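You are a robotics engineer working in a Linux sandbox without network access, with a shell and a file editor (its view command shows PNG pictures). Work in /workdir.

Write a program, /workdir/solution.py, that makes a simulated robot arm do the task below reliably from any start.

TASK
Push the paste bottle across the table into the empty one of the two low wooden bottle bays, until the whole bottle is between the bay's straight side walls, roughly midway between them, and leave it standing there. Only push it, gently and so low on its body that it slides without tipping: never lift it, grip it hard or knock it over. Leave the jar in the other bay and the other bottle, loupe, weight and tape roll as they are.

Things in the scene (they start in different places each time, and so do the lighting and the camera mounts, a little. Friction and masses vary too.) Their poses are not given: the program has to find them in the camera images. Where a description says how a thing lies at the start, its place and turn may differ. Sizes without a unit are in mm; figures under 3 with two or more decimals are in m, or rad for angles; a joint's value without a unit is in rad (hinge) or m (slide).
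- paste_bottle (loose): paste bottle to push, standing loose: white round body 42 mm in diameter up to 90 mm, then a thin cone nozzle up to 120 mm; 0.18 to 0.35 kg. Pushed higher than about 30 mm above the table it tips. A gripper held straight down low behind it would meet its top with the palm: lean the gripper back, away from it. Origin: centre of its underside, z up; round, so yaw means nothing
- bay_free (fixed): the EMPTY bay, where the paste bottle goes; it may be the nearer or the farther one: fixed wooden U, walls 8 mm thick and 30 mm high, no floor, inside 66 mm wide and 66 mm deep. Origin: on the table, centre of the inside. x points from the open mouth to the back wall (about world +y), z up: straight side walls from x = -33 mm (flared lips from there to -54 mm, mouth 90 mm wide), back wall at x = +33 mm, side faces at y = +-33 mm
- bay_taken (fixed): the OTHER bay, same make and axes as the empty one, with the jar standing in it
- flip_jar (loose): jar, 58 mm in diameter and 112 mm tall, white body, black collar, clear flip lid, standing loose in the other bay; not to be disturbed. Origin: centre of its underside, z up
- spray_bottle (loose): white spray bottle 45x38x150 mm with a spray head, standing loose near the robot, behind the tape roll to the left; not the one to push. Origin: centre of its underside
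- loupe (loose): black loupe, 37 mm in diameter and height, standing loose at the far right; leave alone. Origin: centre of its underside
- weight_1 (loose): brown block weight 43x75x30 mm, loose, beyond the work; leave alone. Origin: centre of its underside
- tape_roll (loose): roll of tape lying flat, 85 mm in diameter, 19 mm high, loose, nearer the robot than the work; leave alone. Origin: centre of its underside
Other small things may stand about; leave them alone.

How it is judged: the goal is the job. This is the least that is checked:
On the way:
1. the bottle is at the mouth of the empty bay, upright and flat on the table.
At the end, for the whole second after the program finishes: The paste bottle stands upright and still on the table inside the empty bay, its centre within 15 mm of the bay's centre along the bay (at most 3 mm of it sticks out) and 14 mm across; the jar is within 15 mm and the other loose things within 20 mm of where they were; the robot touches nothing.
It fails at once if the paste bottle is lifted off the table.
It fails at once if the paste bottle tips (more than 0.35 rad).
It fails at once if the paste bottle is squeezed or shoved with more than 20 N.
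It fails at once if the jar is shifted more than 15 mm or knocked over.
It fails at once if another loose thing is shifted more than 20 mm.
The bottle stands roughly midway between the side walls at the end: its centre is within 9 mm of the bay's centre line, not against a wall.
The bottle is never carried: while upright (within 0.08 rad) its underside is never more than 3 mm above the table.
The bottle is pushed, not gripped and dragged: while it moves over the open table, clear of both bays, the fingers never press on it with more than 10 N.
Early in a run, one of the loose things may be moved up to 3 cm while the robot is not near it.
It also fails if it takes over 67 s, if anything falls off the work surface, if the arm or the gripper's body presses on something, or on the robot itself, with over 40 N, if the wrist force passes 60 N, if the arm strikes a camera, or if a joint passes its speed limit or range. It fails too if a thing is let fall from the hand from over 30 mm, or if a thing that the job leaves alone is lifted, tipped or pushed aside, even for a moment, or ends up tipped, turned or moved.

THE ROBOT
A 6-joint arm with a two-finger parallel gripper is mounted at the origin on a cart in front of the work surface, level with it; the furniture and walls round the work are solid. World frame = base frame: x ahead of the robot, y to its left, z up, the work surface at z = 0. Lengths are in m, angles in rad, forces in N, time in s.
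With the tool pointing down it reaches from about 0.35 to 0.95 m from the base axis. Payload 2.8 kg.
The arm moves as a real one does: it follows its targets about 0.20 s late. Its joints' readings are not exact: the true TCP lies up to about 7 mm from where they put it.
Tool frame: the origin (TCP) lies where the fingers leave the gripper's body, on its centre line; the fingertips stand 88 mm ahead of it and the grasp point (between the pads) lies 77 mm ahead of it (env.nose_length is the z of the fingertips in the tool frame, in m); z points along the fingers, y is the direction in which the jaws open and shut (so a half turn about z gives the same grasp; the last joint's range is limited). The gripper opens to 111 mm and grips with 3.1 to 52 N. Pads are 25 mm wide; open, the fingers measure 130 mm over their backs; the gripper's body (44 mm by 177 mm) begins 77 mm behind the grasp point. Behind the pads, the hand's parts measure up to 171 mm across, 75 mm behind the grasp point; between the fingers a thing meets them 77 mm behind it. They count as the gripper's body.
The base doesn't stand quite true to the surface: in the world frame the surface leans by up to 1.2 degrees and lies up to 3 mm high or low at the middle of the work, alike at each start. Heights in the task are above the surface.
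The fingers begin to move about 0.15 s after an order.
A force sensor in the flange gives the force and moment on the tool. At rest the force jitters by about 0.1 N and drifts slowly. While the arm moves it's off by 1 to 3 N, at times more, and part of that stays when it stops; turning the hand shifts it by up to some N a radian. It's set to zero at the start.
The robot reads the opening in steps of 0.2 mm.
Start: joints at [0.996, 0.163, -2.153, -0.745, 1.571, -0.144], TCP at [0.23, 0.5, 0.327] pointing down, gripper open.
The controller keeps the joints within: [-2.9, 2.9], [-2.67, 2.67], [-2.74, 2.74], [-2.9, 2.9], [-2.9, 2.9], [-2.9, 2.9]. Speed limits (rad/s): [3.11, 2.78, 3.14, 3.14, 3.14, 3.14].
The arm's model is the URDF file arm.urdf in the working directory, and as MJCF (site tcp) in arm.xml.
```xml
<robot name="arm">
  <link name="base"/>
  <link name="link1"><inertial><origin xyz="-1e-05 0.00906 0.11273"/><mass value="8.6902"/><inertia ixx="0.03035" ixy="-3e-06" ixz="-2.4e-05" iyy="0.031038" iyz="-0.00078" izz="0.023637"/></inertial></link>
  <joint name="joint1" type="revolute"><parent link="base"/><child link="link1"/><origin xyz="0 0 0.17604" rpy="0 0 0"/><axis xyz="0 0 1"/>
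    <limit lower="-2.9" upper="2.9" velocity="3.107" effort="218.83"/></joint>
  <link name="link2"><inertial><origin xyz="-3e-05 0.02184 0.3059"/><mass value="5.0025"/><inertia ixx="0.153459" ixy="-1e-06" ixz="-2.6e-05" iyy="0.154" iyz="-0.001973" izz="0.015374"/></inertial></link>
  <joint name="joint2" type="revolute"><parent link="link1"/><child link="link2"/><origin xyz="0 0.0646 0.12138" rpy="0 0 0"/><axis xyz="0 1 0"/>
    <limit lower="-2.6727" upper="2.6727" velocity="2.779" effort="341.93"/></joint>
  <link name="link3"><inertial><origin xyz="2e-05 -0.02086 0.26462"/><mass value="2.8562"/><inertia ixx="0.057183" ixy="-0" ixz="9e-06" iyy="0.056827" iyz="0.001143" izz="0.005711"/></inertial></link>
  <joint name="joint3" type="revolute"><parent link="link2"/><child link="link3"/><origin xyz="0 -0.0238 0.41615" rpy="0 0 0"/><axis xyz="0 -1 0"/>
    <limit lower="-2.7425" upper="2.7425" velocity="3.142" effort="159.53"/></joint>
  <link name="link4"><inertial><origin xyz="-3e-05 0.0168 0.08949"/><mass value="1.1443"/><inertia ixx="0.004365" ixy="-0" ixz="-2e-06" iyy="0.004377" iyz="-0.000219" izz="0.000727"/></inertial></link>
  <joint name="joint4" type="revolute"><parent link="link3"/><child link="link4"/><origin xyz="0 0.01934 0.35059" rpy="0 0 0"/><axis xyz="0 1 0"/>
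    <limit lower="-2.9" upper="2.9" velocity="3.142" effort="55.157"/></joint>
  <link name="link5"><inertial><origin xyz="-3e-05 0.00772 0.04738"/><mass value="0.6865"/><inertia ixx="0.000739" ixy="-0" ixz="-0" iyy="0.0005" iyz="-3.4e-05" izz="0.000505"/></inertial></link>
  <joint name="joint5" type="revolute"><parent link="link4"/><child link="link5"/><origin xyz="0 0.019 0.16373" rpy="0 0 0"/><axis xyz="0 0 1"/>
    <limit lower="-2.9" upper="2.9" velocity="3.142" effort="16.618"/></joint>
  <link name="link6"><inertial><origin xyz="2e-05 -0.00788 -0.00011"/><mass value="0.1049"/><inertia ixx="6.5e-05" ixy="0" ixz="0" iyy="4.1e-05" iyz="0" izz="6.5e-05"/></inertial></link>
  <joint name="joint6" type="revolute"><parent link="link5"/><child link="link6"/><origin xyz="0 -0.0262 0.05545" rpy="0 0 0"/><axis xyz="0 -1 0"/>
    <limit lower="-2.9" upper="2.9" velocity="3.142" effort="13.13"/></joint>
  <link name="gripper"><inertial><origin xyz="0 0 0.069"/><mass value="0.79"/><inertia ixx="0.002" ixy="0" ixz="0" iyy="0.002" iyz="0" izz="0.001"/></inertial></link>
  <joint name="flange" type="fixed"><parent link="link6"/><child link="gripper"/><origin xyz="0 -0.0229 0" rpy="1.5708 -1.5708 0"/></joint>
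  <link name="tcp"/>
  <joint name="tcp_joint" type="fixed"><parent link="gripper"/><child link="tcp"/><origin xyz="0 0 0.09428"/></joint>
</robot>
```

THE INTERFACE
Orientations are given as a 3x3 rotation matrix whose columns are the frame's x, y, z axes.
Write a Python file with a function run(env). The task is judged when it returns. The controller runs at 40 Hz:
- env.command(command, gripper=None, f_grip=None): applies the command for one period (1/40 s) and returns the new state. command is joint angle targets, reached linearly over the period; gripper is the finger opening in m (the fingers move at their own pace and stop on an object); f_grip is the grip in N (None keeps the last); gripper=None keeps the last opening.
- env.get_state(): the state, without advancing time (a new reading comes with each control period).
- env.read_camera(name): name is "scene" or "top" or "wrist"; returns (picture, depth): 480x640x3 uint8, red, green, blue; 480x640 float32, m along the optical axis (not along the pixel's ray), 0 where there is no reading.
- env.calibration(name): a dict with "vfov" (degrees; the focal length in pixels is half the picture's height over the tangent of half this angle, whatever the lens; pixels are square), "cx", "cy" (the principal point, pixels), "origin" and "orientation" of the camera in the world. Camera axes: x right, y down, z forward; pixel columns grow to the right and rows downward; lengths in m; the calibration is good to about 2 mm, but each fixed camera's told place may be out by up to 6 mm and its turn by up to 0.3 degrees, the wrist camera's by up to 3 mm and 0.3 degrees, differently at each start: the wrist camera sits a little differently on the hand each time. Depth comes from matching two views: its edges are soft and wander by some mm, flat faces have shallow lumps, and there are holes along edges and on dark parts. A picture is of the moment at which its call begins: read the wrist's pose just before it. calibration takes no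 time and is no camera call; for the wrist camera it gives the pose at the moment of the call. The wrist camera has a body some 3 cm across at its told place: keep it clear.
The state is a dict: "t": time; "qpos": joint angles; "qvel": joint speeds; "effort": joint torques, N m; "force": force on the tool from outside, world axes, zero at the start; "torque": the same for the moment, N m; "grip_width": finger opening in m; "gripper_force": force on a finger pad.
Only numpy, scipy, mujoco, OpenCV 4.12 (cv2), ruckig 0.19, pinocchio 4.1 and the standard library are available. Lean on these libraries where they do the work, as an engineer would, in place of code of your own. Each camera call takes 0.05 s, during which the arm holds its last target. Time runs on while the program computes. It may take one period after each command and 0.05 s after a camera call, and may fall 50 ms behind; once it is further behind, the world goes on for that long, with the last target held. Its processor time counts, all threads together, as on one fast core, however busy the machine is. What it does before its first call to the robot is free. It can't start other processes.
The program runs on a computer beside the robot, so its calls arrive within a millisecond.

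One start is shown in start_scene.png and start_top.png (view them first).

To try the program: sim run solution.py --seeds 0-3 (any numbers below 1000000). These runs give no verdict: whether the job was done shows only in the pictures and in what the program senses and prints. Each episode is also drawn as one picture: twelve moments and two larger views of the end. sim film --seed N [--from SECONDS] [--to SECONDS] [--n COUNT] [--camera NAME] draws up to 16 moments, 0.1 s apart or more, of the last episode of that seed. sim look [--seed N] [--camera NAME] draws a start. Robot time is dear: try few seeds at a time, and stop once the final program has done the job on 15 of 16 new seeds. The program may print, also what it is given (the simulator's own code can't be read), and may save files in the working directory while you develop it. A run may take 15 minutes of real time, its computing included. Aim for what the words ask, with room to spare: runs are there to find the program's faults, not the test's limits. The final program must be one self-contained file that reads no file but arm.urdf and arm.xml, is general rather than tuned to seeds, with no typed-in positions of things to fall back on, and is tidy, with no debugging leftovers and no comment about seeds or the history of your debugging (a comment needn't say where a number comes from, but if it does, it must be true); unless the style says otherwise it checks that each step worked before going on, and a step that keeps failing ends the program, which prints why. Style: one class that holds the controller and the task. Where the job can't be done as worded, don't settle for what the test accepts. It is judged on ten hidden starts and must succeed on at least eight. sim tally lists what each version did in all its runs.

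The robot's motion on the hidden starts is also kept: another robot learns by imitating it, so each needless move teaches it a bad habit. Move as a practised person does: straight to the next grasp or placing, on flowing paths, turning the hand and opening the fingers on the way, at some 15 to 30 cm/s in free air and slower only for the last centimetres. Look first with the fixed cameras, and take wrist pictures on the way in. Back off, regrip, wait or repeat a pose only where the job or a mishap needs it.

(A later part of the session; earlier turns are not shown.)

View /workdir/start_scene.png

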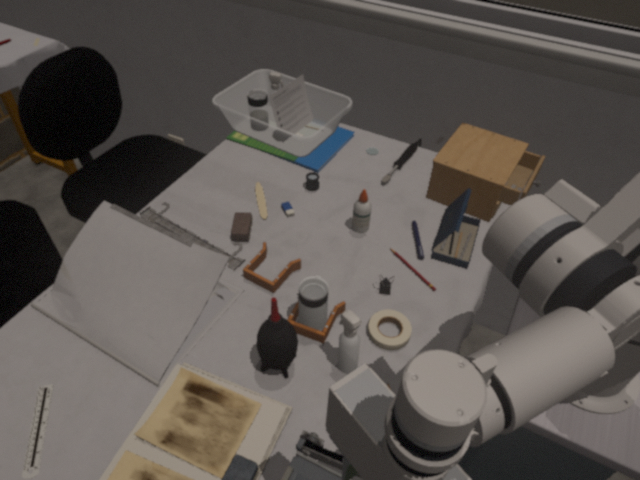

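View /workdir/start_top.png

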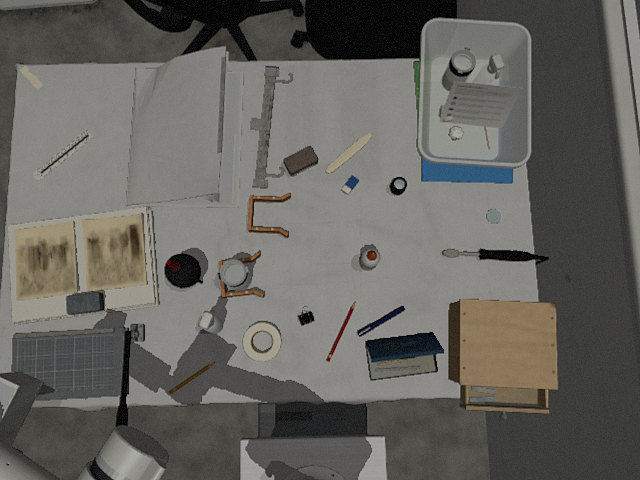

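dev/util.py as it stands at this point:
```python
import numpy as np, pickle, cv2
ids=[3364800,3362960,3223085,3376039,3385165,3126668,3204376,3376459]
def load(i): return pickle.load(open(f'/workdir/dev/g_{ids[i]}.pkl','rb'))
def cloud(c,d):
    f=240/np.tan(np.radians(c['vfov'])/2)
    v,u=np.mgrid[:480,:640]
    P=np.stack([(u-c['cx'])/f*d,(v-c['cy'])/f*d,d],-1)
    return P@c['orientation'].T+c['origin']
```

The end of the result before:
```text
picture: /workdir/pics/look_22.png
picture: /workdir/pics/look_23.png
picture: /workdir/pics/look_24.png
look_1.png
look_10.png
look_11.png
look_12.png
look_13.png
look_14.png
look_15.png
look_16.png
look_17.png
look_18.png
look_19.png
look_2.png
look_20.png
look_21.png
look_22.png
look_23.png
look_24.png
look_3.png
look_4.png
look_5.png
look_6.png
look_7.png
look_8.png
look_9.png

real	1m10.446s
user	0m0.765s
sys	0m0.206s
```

```bash
cd /workdir; python -c "
import cv2,numpy as np
ims=[cv2.imread(f'pics/look_{i}.png') for i in range(1,25)]
print(ims[0].shape)
o=[]
for i,m in enumerate(ims):
    m=cv2.resize(m,(640,480))[120:390,150:470].copy();cv2.putText(m,str(i+8),(5,20),0,.7,(0,0,255),2);o.append(m)
cv2.imwrite('dev/a.png',np.vstack([np.hstack(o[k:k+6]) for k in range(0,24,6)]))"
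```

View /workdir/dev/a.png

```text
(480, 640, 3)
```

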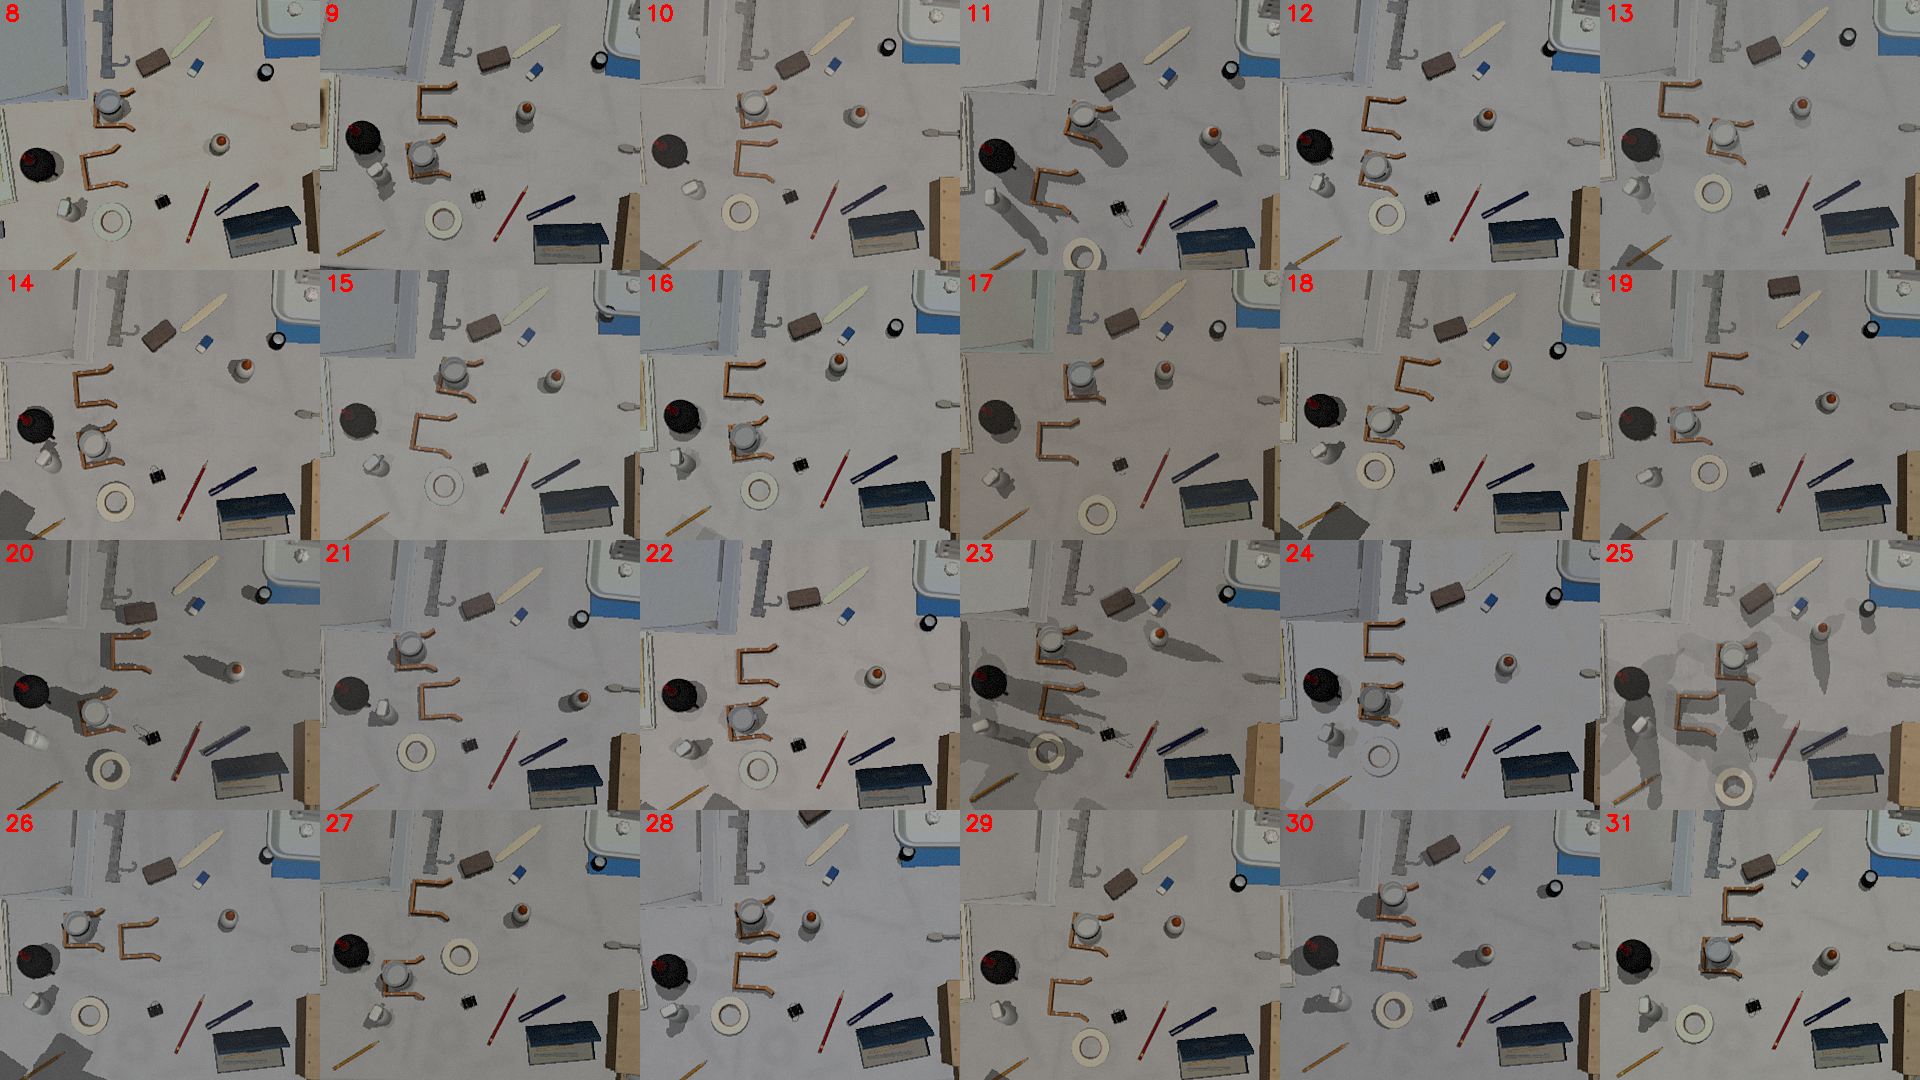

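```bash
cd /workdir; cat > dev/explore.py <<'E'
import numpy as np, pickle, mujoco
from scipy.spatial.transform import Rotation as Rot, Slerp
m=mujoco.MjModel.from_xml_path('arm.xml');d=mujoco.MjData(m)
def fk(q):
    d.qpos[:]=q;mujoco.mj_kinematics(m,d);mujoco.mj_comPos(m,d);return d.site_xpos[0].copy(),d.site_xmat[0].reshape(3,3).copy()
def ik(p,R,q):
    q=q.copy();J=np.zeros((6,6))
    for _ in range(20):
        p0,R0=fk(q);e=np.r_[p-p0,Rot.from_matrix(R@R0.T).as_rotvec()]
        if np.abs(e).max()<1e-6:break
        mujoco.mj_jacSite(m,d,J[:3],J[3:],0);q+=np.linalg.solve(J,e)
    return q
def run(env):
    q=env.get_state()['qpos'];p,R=fk(q);c=env.calibration('wrist')
    print(R,R.T@(c['origin']-p),R.T@c['orientation'])
    sg=np.sign((R.T@(c['origin']-p))[0])
    log=[];shots=[]
    def pose(th):
        z=np.array([0,np.sin(th),-np.cos(th)]);x=sg*np.array([0,np.cos(th),np.sin(th)]);return np.c_[x,np.cross(z,x),z]
    def go(tip,R1,T,g):
        nonlocal q
        p0,R0=fk(q);t0=p0+R0[:,2]*.088;S=Slerp([0,1],Rot.from_matrix([R0,R1]));n=int(T*40)
        for i in range(1,n+16):
            u=min(i/n,1);u=u**3*(10-15*u+6*u*u);Ru=S(u).as_matrix()
            q=ik(t0+(tip-t0)*u-Ru[:,2]*.088,Ru,q);s=env.command(q,gripper=g);log.append((q.copy(),s))
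    def shot():
        D={'state':env.get_state()}
        for n in('wrist','top','scene'):D[n]=(env.calibration(n),)+tuple(env.read_camera(n))
        shots.append(D)
    shot()
    go(np.array([.55,.1,.24]),pose(.3),2.5,.026);shot()
    go(np.array([.56,-.12,.16]),pose(.52),1.5,.026);shot()
    go(np.array([.55,-.02,.04]),pose(.52),1.5,.026) if 0 else None
    go(np.array([.50,-.04,.16]),pose(.52),1,.026)
    go(np.array([.52,-.0,.025]),pose(.52),1.5,.026);shot()
    print(q)
    pickle.dump((log,shots),open('/workdir/dev/ex.pkl','wb'))
E
cat > dev/p.py <<'E'
from util import *
for i in range(8):
    c,im,d=load(i)['top'];P=cloud(c,d)
    hsv=cv2.cvtColor(cv2.GaussianBlur(im,(3,3),0),cv2.COLOR_RGB2HSV)
    m=(hsv[...,0]<18)&(hsv[...,1]>90)&(d>0)&(abs(P[...,1])<.3)&(abs(P[...,0]-.58)<.2)
    n,l,s,ce=cv2.connectedComponentsWithStats(m.astype('u1'))
    print(i,[(s[k,4],np.round(np.median(P[l==k],0),3).tolist(),np.median(hsv[l==k],0).tolist()) for k in range(1,n) if s[k,4]>25])
E
cd dev; python p.py
```

```text
0 [(np.int32(64), [0.674, 0.019, 0.015], [14.0, 144.0, 106.5]), (np.int32(231), [0.603, 0.078, 0.015], [13.0, 140.0, 107.0]), (np.int32(73), [0.62, -0.164, 0.094], [11.0, 210.0, 99.0]), (np.int32(59), [0.53, 0.112, 0.006], [13.0, 145.0, 114.0]), (np.int32(230), [0.503, 0.181, 0.012], [13.0, 144.5, 113.0]), (np.int32(49), [0.449, 0.148, 0.01], [13.0, 133.0, 120.0]), (np.int32(52), [0.449, 0.11, 0.009], [13.0, 137.0, 115.0]), (np.int32(28), [0.429, -0.093, -0.001], [0.5, 143.5, 98.0])]
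1 [(np.int32(55), [0.615, -0.191, 0.092], [10.0, 219.0, 77.0]), (np.int32(483), [0.584, 0.134, 0.011], [13.0, 155.0, 105.0]), (np.int32(58), [0.512, 0.283, 0.15], [1.0, 203.5, 51.5]), (np.int32(104), [0.493, 0.098, 0.011], [13.0, 139.0, 116.5]), (np.int32(56), [0.489, 0.159, 0.015], [13.0, 153.0, 112.5]), (np.int32(86), [0.431, 0.164, 0.007], [12.0, 152.5, 78.0]), (np.int32(61), [0.405, -0.079, -0.004], [1.0, 154.0, 94.0]), (np.int32(108), [0.416, 0.112, 0.007], [13.0, 145.0, 100.5])]
2 [(np.int32(78), [0.667, 0.096, 0.021], [14.0, 151.5, 100.5]), (np.int32(199), [0.6, 0.15, 0.021], [14.0, 146.0, 115.0]), (np.int32(65), [0.577, -0.096, 0.1], [11.0, 217.0, 92.0]), (np.int32(348), [0.529, 0.192, 0.016], [14.0, 146.5, 115.0]), (np.int32(28), [0.513, 0.274, 0.149], [1.0, 161.5, 37.0]), (np.int32(56), [0.459, 0.137, 0.018], [14.0, 138.5, 123.0])]
3 [(np.int32(71), [0.653, 0.108, 0.018], [14.0, 149.0, 85.0]), (np.int32(326), [0.595, 0.164, 0.016], [14.0, 145.0, 96.5]), (np.int32(69), [0.586, -0.168, 0.098], [11.0, 211.0, 91.0]), (np.int32(55), [0.513, 0.106, 0.015], [14.0, 145.0, 102.0]), (np.int32(36), [0.503, 0.174, 0.03], [14.0, 137.5, 108.0]), (np.int32(51), [0.442, 0.174, 0.017], [14.0, 144.0, 110.0]), (np.int32(37), [0.434, 0.142, 0.021], [14.0, 139.0, 107.0]), (np.int32(51), [0.434, 0.103, 0.015], [14.0, 136.0, 107.0])]
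4 [(np.int32(71), [0.672, 0.056, 0.017], [14.0, 153.0, 96.0]), (np.int32(70), [0.628, -0.042, 0.097], [10.0, 216.5, 87.5]), (np.int32(209), [0.605, 0.11, 0.014], [14.0, 146.0, 115.0]), (np.int32(296), [0.526, 0.205, 0.013], [14.0, 149.0, 118.5]), (np.int32(59), [0.51, 0.28, 0.142], [1.0, 222.0, 43.0]), (np.int32(44), [0.46, 0.182, 0.015], [13.5, 142.0, 127.0]), (np.int32(54), [0.453, 0.145, 0.01], [14.0, 139.0, 121.0])]
5 [(np.int32(56), [0.659, -0.162, 0.09], [10.0, 219.0, 79.0]), (np.int32(400), [0.636, 0.124, 0.008], [13.0, 158.0, 100.0]), (np.int32(76), [0.548, 0.064, 0.013], [14.0, 143.0, 103.0]), (np.int32(68), [0.513, 0.276, 0.148], [1.0, 220.5, 47.0]), (np.int32(68), [0.499, 0.143, 0.013], [14.0, 152.5, 108.5]), (np.int32(42), [0.483, 0.114, 0.016], [14.0, 143.0, 118.5]), (np.int32(53), [0.473, 0.079, 0.006], [14.0, 150.0, 104.0])]
6 [(np.int32(39), [0.692, 0.028, 0.017], [13.0, 112.0, 111.0]), (np.int32(81), [0.638, 0.104, 0.023], [13.0, 118.0, 115.0]), (np.int32(38), [0.614, -0.118, 0.1], [7.0, 118.5, 80.0]), (np.int32(31), [0.616, 0.077, 0.022], [13.0, 105.0, 82.0]), (np.int32(45), [0.61, 0.037, 0.018], [13.0, 116.0, 107.0]), (np.int32(126), [0.515, 0.15, 0.012], [13.0, 120.0, 114.0]), (np.int32(35), [0.55, 0.115, 0.015], [13.0, 116.0, 106.0]), (np.int32(37), [0.552, 0.077, 0.017], [13.0, 116.0, 111.0]), (np.int32(28), [0.511, 0.274, 0.148], [1.0, 111.0, 51.0]), (np.int32(33), [0.477, 0.12, 0.016], [13.0, 116.0, 111.0]), (np.int32(41), [0.473, 0.081, 0.013], [13.0, 118.0, 113.0])]
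7 [(np.int32(394), [0.608, 0.14, 0.014], [13.0, 154.5, 92.0]), (np.int32(73), [0.592, -0.137, 0.094], [10.0, 215.0, 73.0]), (np.int32(48), [0.514, 0.276, 0.15], [1.0, 213.5, 42.5]), (np.int32(63), [0.529, 0.099, 0.011], [13.0, 156.0, 90.0]), (np.int32(33), [0.517, 0.166, 0.018], [13.0, 149.0, 98.0]), (np.int32(82), [0.458, 0.163, 0.012], [13.0, 151.5, 96.0]), (np.int32(44), [0.448, 0.128, 0.021], [13.0, 147.0, 89.0]), (np.int32(45), [0.45, 0.092, 0.007], [13.0, 147.0, 97.0])]
```

```bash
cd /workdir; python - <<'E'
s=open('dev/explore.py').read()
a=s.index("    go(np.array([.55,.1,.24])");b=s.index("    print(q)")
s=s[:a]+"""    go(np.array([.55,.0,.22]),pose(.3),2.8,.026);shot()
    go(np.array([.60,-.25,.16]),pose(.52),1.5,.026);shot()
    go(np.array([.61,-.24,.06]),pose(.52),1,.026);shot()
    go(np.array([.60,-.25,.16]),pose(.52),.8,.026)
    go(np.array([.60,.03,.16]),pose(.52),1.4,.026)
    go(np.array([.60,.03,.025]),pose(.52),1.,.026);shot()
"""+s[b:]
open('dev/explore.py','w').write(s)
E
sim run dev/explore.py --seeds 1; cd dev; cat > v2.py <<'E'
from util import *
log,shots=pickle.load(open('ex.pkl','rb'))
cv2.imwrite('a.png',np.vstack([np.hstack([D[n][1][...,::-1] for n in('wrist','top','scene')]) for D in shots[1:]]))
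E
python v2.py
```

View /workdir/dev/a.png

```text
seed 1: ran (12.87 s, 0.07 s of it while the program computed)
  peaks (forces smoothed over 0.04 s; joint_speed as a share of its limit): {'wrist_N': 1.11, 'joint_speed': 0.4}
  printed:
    [[ 4.17604444e-01  9.08628496e-01 -8.85936599e-04]
     [ 9.08627504e-01 -4.17605318e-01 -1.36299524e-03]
     [-1.60842815e-03 -2.35793490e-04 -9.99998679e-01]] [ 0.07806369 -0.019357   -0.07505623] [[-4.55087570e-04 -9.59692989e-01 -2.81050103e-01]
     [ 9.99999842e-01 -5.29385962e-04  1.88437922e-04]
     [-3.29626532e-04 -2.81049973e-01  9.59693078e-01]]
    [-0.27164929  0.7685978  -2.09894684 -1.144314    2.06992462 -1.88137091]
seed 1 drawn, picture: /workdir/pics/film_9_1.png
1 run
```

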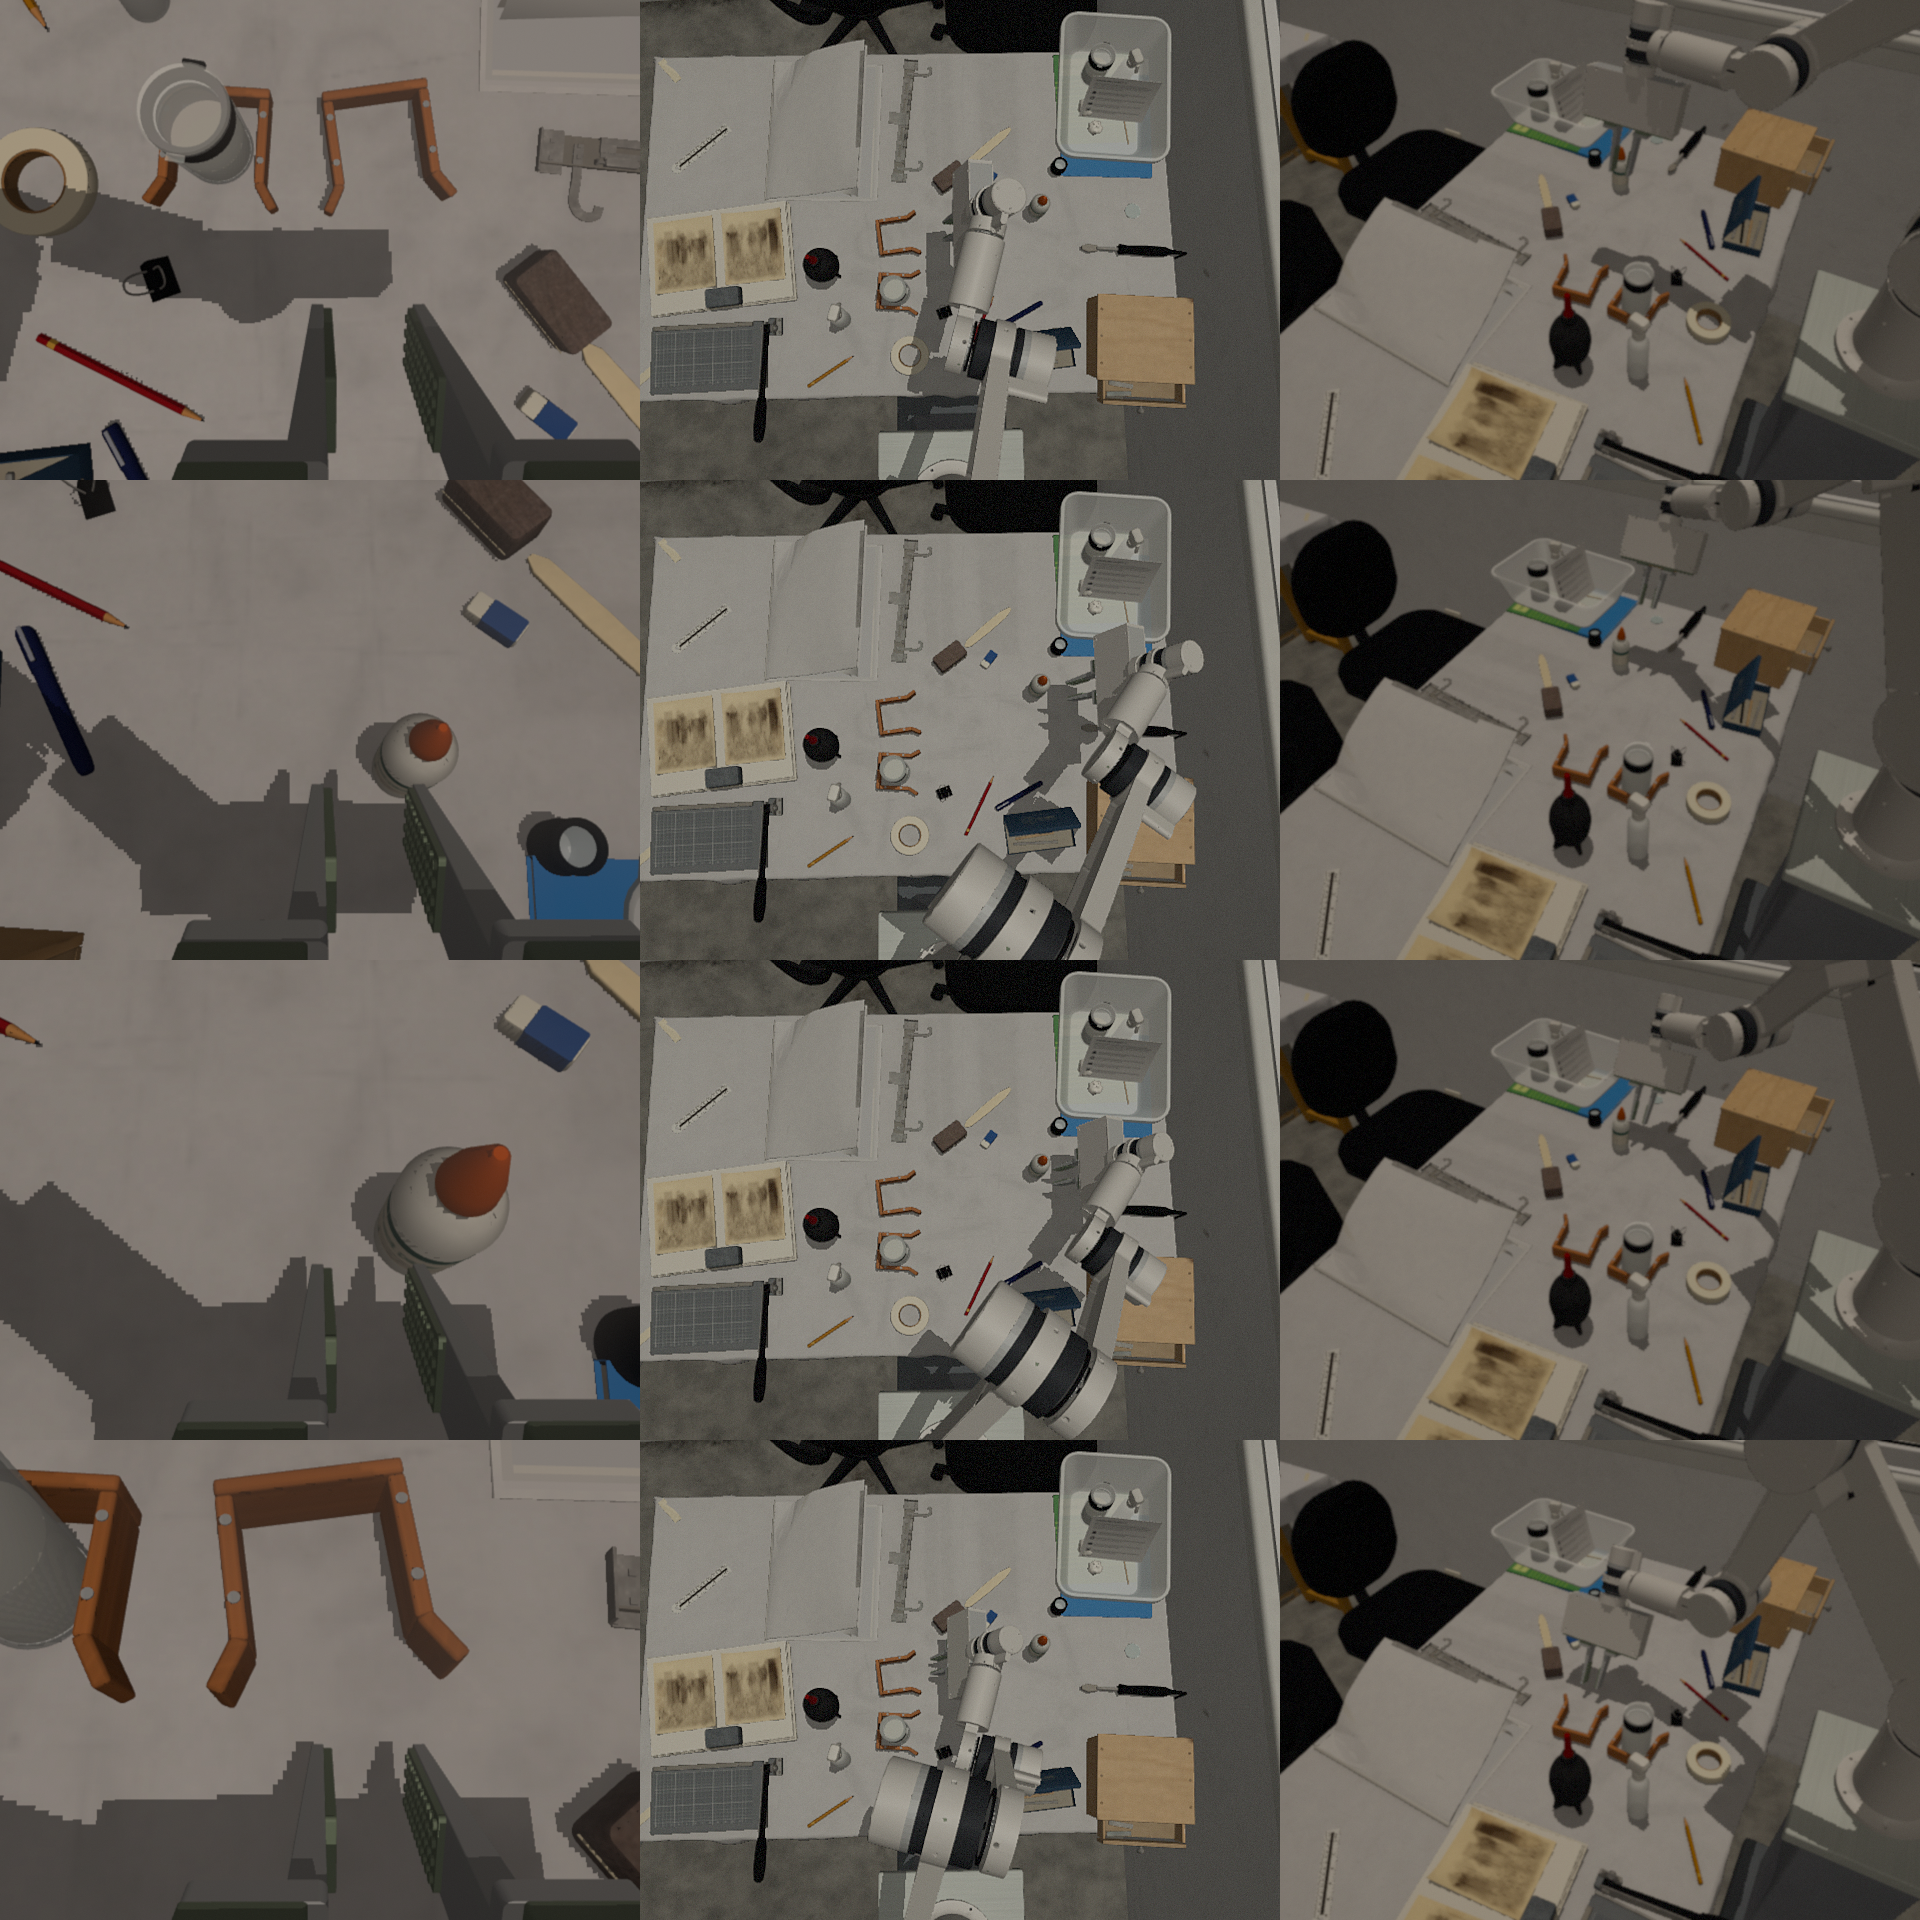

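```bash
cd /workdir/dev; python -c "import matplotlib; print('mpl')"; cat > v3.py <<'E'
from util import *
import os; os.chdir('..'); import sys; sys.path.insert(0,'dev')
from explore import fk
log,shots=pickle.load(open('dev/ex.pkl','rb'))
def plot(A,B,col,ra,rb,S=3):
    W=int((ra[1]-ra[0])*S);H=int((rb[1]-rb[0])*S);im=np.full((H,W,3),255,'u1')
    for a in range(ra[0],ra[1],10):
        cv2.line(im,(int((a-ra[0])*S),0),(int((a-ra[0])*S),H),(255,220,200))
        if a%20==0:cv2.putText(im,str(a),(int((a-ra[0])*S),10),0,.35,(0,0,0))
    for b in range(rb[0],rb[1],10):
        cv2.line(im,(0,int((rb[1]-b)*S)),(W,int((rb[1]-b)*S)),(255,220,200));cv2.putText(im,str(b),(0,int((rb[1]-b)*S)),0,.35,(0,0,0))
    u=((A-ra[0])*S).astype(int);v=((rb[1]-B)*S).astype(int);k=(u>=0)&(u<W)&(v>=0)&(v<H);im[v[k],u[k]]=col[k][:,::-1];return im
def tp(D,n):
    p,R=fk(D['state']['qpos']);c,im,d=D[n];P=cloud(c,d)[d>0];return (P-p)@R*1000,im[d>0]
T,col=tp(shots[1],'wrist');k=T[:,2]<100
r1=[plot(T[k,1],T[k,2],col[k],(-100,100),(-100,100)),plot(T[k,0],T[k,2],col[k],(-100,100),(-100,100))]
T,col=tp(shots[4],'scene');k=(T[:,2]<85)&(abs(T[:,0])<60)
r1.append(plot(T[k,1],T[k,2],col[k],(-100,100),(-100,100)))
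c,im,d=shots[3]['wrist'];P=cloud(c,d)[d>0]*1000;col=im[d>0]
k=(np.hypot(P[:,0]-615,P[:,1]+190)<40)&(P[:,2]>5);Q=P[k];col=col[k]
top=Q[Q[:,2]>np.percentile(Q[:,2],99)].mean(0);print(top)
r2=[plot(np.hypot(*(Q[:,:2]-top[:2]).T),Q[:,2],col,(-20,180),(-20,180)),plot(Q[:,0]-top[0],Q[:,1]-top[1],col,(-40,40),(-40,40),7.5)]
c,im,d=shots[4]['wrist'];P=cloud(c,d)[d>0]*1000;col=im[d>0];k=(P[:,2]>22)&(P[:,2]<40)
r2.append(plot(P[k,0]-600,P[k,1]-130,col[k],(-100,100),(-100,100)))
cv2.imwrite('dev/a.png',np.vstack([np.hstack(r1),np.hstack(r2)]))
def plane(c,d):
    P=cloud(c,d)[d>0][::7];P=P[(abs(P[:,2])<.02)&(abs(P[:,0]-.57)<.2)&(abs(P[:,1])<.3)];A=np.c_[P[:,0]-.57,P[:,1],np.ones(len(P))];k=np.ones(len(P),bool)
    for t in(.008,.005,.003,.003):
        w=np.linalg.lstsq(A[k],P[k,2],rcond=None)[0];k=abs(A@w-P[:,2])<t
    return np.round(w*1000,1),np.round(np.std((A@w-P[:,2])[k])*1000,2)
for D in shots[1:]:print([plane(D[n][0],D[n][2]) for n in('wrist','top','scene')])
for i in range(8):D=load(i);print(i,[plane(D[n][0],D[n][2]) for n in('top','scene')])
qc=np.array([l[0] for l in log]);qm=np.array([l[1]['qpos'] for l in log])
for k in range(5,11):print(k,np.abs(qc[:120-k]-qm[k:120]).max(0).round(4))
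print((qc[126]-qm[126]).round(5),(qc[-1]-qm[-1]).round(5))
print([round(l[1]['grip_width'],3) for l in log[:60:4]])
print(np.array([l[1]['force'] for l in log[::25]]).round(2))
E
python v3.py
```

View /workdir/dev/a.png

View /workdir/pics/film_9_1.png

```text
[ 638.74165888 -209.32266397  116.55577843]
[(array([ -0.6, -12.3,  -6.2]), np.float64(0.96)), (array([ 7. , -6.9, -4.3]), np.float64(1.68)), (array([11.7, -6.8, -2.6]), np.float64(1.6))]
[(array([-1.2, -9. , -5.7]), np.float64(0.8)), (array([ 9.1, -7.8, -5. ]), np.float64(1.66)), (array([11.4, -6.5, -2.2]), np.float64(1.62))]
[(array([-1.4, -9.2, -5.4]), np.float64(0.7)), (array([ 6.9, -6.9, -4.9]), np.float64(1.68)), (array([10.4, -5.2, -2.4]), np.float64(1.58))]
[(array([ -0.5, -10.9,  -5.5]), np.float64(0.79)), (array([ 4.6, -5.3, -4.7]), np.float64(1.67)), (array([12.9, -9. , -2.2]), np.float64(1.64))]
0 [(array([ 9.2, -8.5, -3.2]), np.float64(1.67)), (array([ 1.5, -5.5, -4.7]), np.float64(1.61))]
1 [(array([ 7.8, -4.4, -5. ]), np.float64(1.66)), (array([10.9, -7.5, -2.1]), np.float64(1.6))]
2 [(array([12.8, -7.3,  4. ]), np.float64(1.66)), (array([13.3, -4.5, -9.8]), np.float64(1.59))]
3 [(array([  5.4, -11.4,   2.7]), np.float64(1.65)), (array([ 10.5, -11.2,  -1.4]), np.float64(1.6))]
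4 [(array([ 7.6, -6. , -1.1]), np.float64(1.67)), (array([  6.5, -13.6,   4.3]), np.float64(1.62))]
5 [(array([  8.9, -11.7,  -3.2]), np.float64(1.67)), (array([  9.6, -10.7,   1.9]), np.float64(1.61))]
6 [(array([ 10.6, -10.4,   0.6]), np.float64(1.67)), (array([ 11. , -10.8,  -1.1]), np.float64(1.59))]
7 [(array([13.5, -8.2, -2.6]), np.float64(1.68)), (array([10.3, -9.3, -0.8]), np.float64(1.62))]
5 [0.0645 0.0277 0.0339 0.0281 0.0167 0.0789]
6 [0.0404 0.0211 0.0246 0.0213 0.0108 0.0483]
7 [0.0172 0.0146 0.0162 0.0151 0.0053 0.0198]
8 [0.0127 0.0101 0.0104 0.0108 0.0037 0.0212]
9 [0.0356 0.0089 0.0148 0.0095 0.0094 0.0506]
10 [0.0597 0.0146 0.0242 0.0157 0.0154 0.0814]
[-5.00e-04  1.03e-03  6.90e-04  6.50e-04  8.00e-05 -1.70e-04] [ 5.00e-05  3.63e-03  3.97e-03 -5.50e-04  2.00e-05  2.00e-05]
[0.111, 0.111, 0.106, 0.095, 0.082, 0.07, 0.058, 0.046, 0.033, 0.027, 0.026, 0.026, 0.026, 0.026, 0.026]
[[ 0.03 -0.09 -0.18]
 [-0.46  0.33 -0.  ]
 [ 2.88  2.09 -1.24]
 [ 1.22  1.01 -0.43]
 [ 2.22  0.89 -0.15]
 [ 1.33  1.24 -0.74]
 [ 1.4   2.82 -1.24]
 [ 2.81 -1.08 -2.93]
 [ 1.58  1.15 -1.36]
 [ 1.16  0.88 -1.7 ]
 [ 1.68 -0.03 -1.18]
 [ 1.53  0.08 -1.92]
 [ 2.3   0.63 -1.79]
 [ 2.16 -0.32 -1.94]
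 [ 0.84 -0.66 -2.21]
 [ 1.31 -0.05 -2.32]
 [ 3.52 -0.42 -3.14]
 [ 1.74  0.07 -1.7 ]]
Traceback (most recent call last):
  File "<string>", line 1, in <module>
    import matplotlib; print('mpl')
    ^^^^^^^^^^^^^^^^^
ModuleNotFoundError: No module named 'matplotlib'
```

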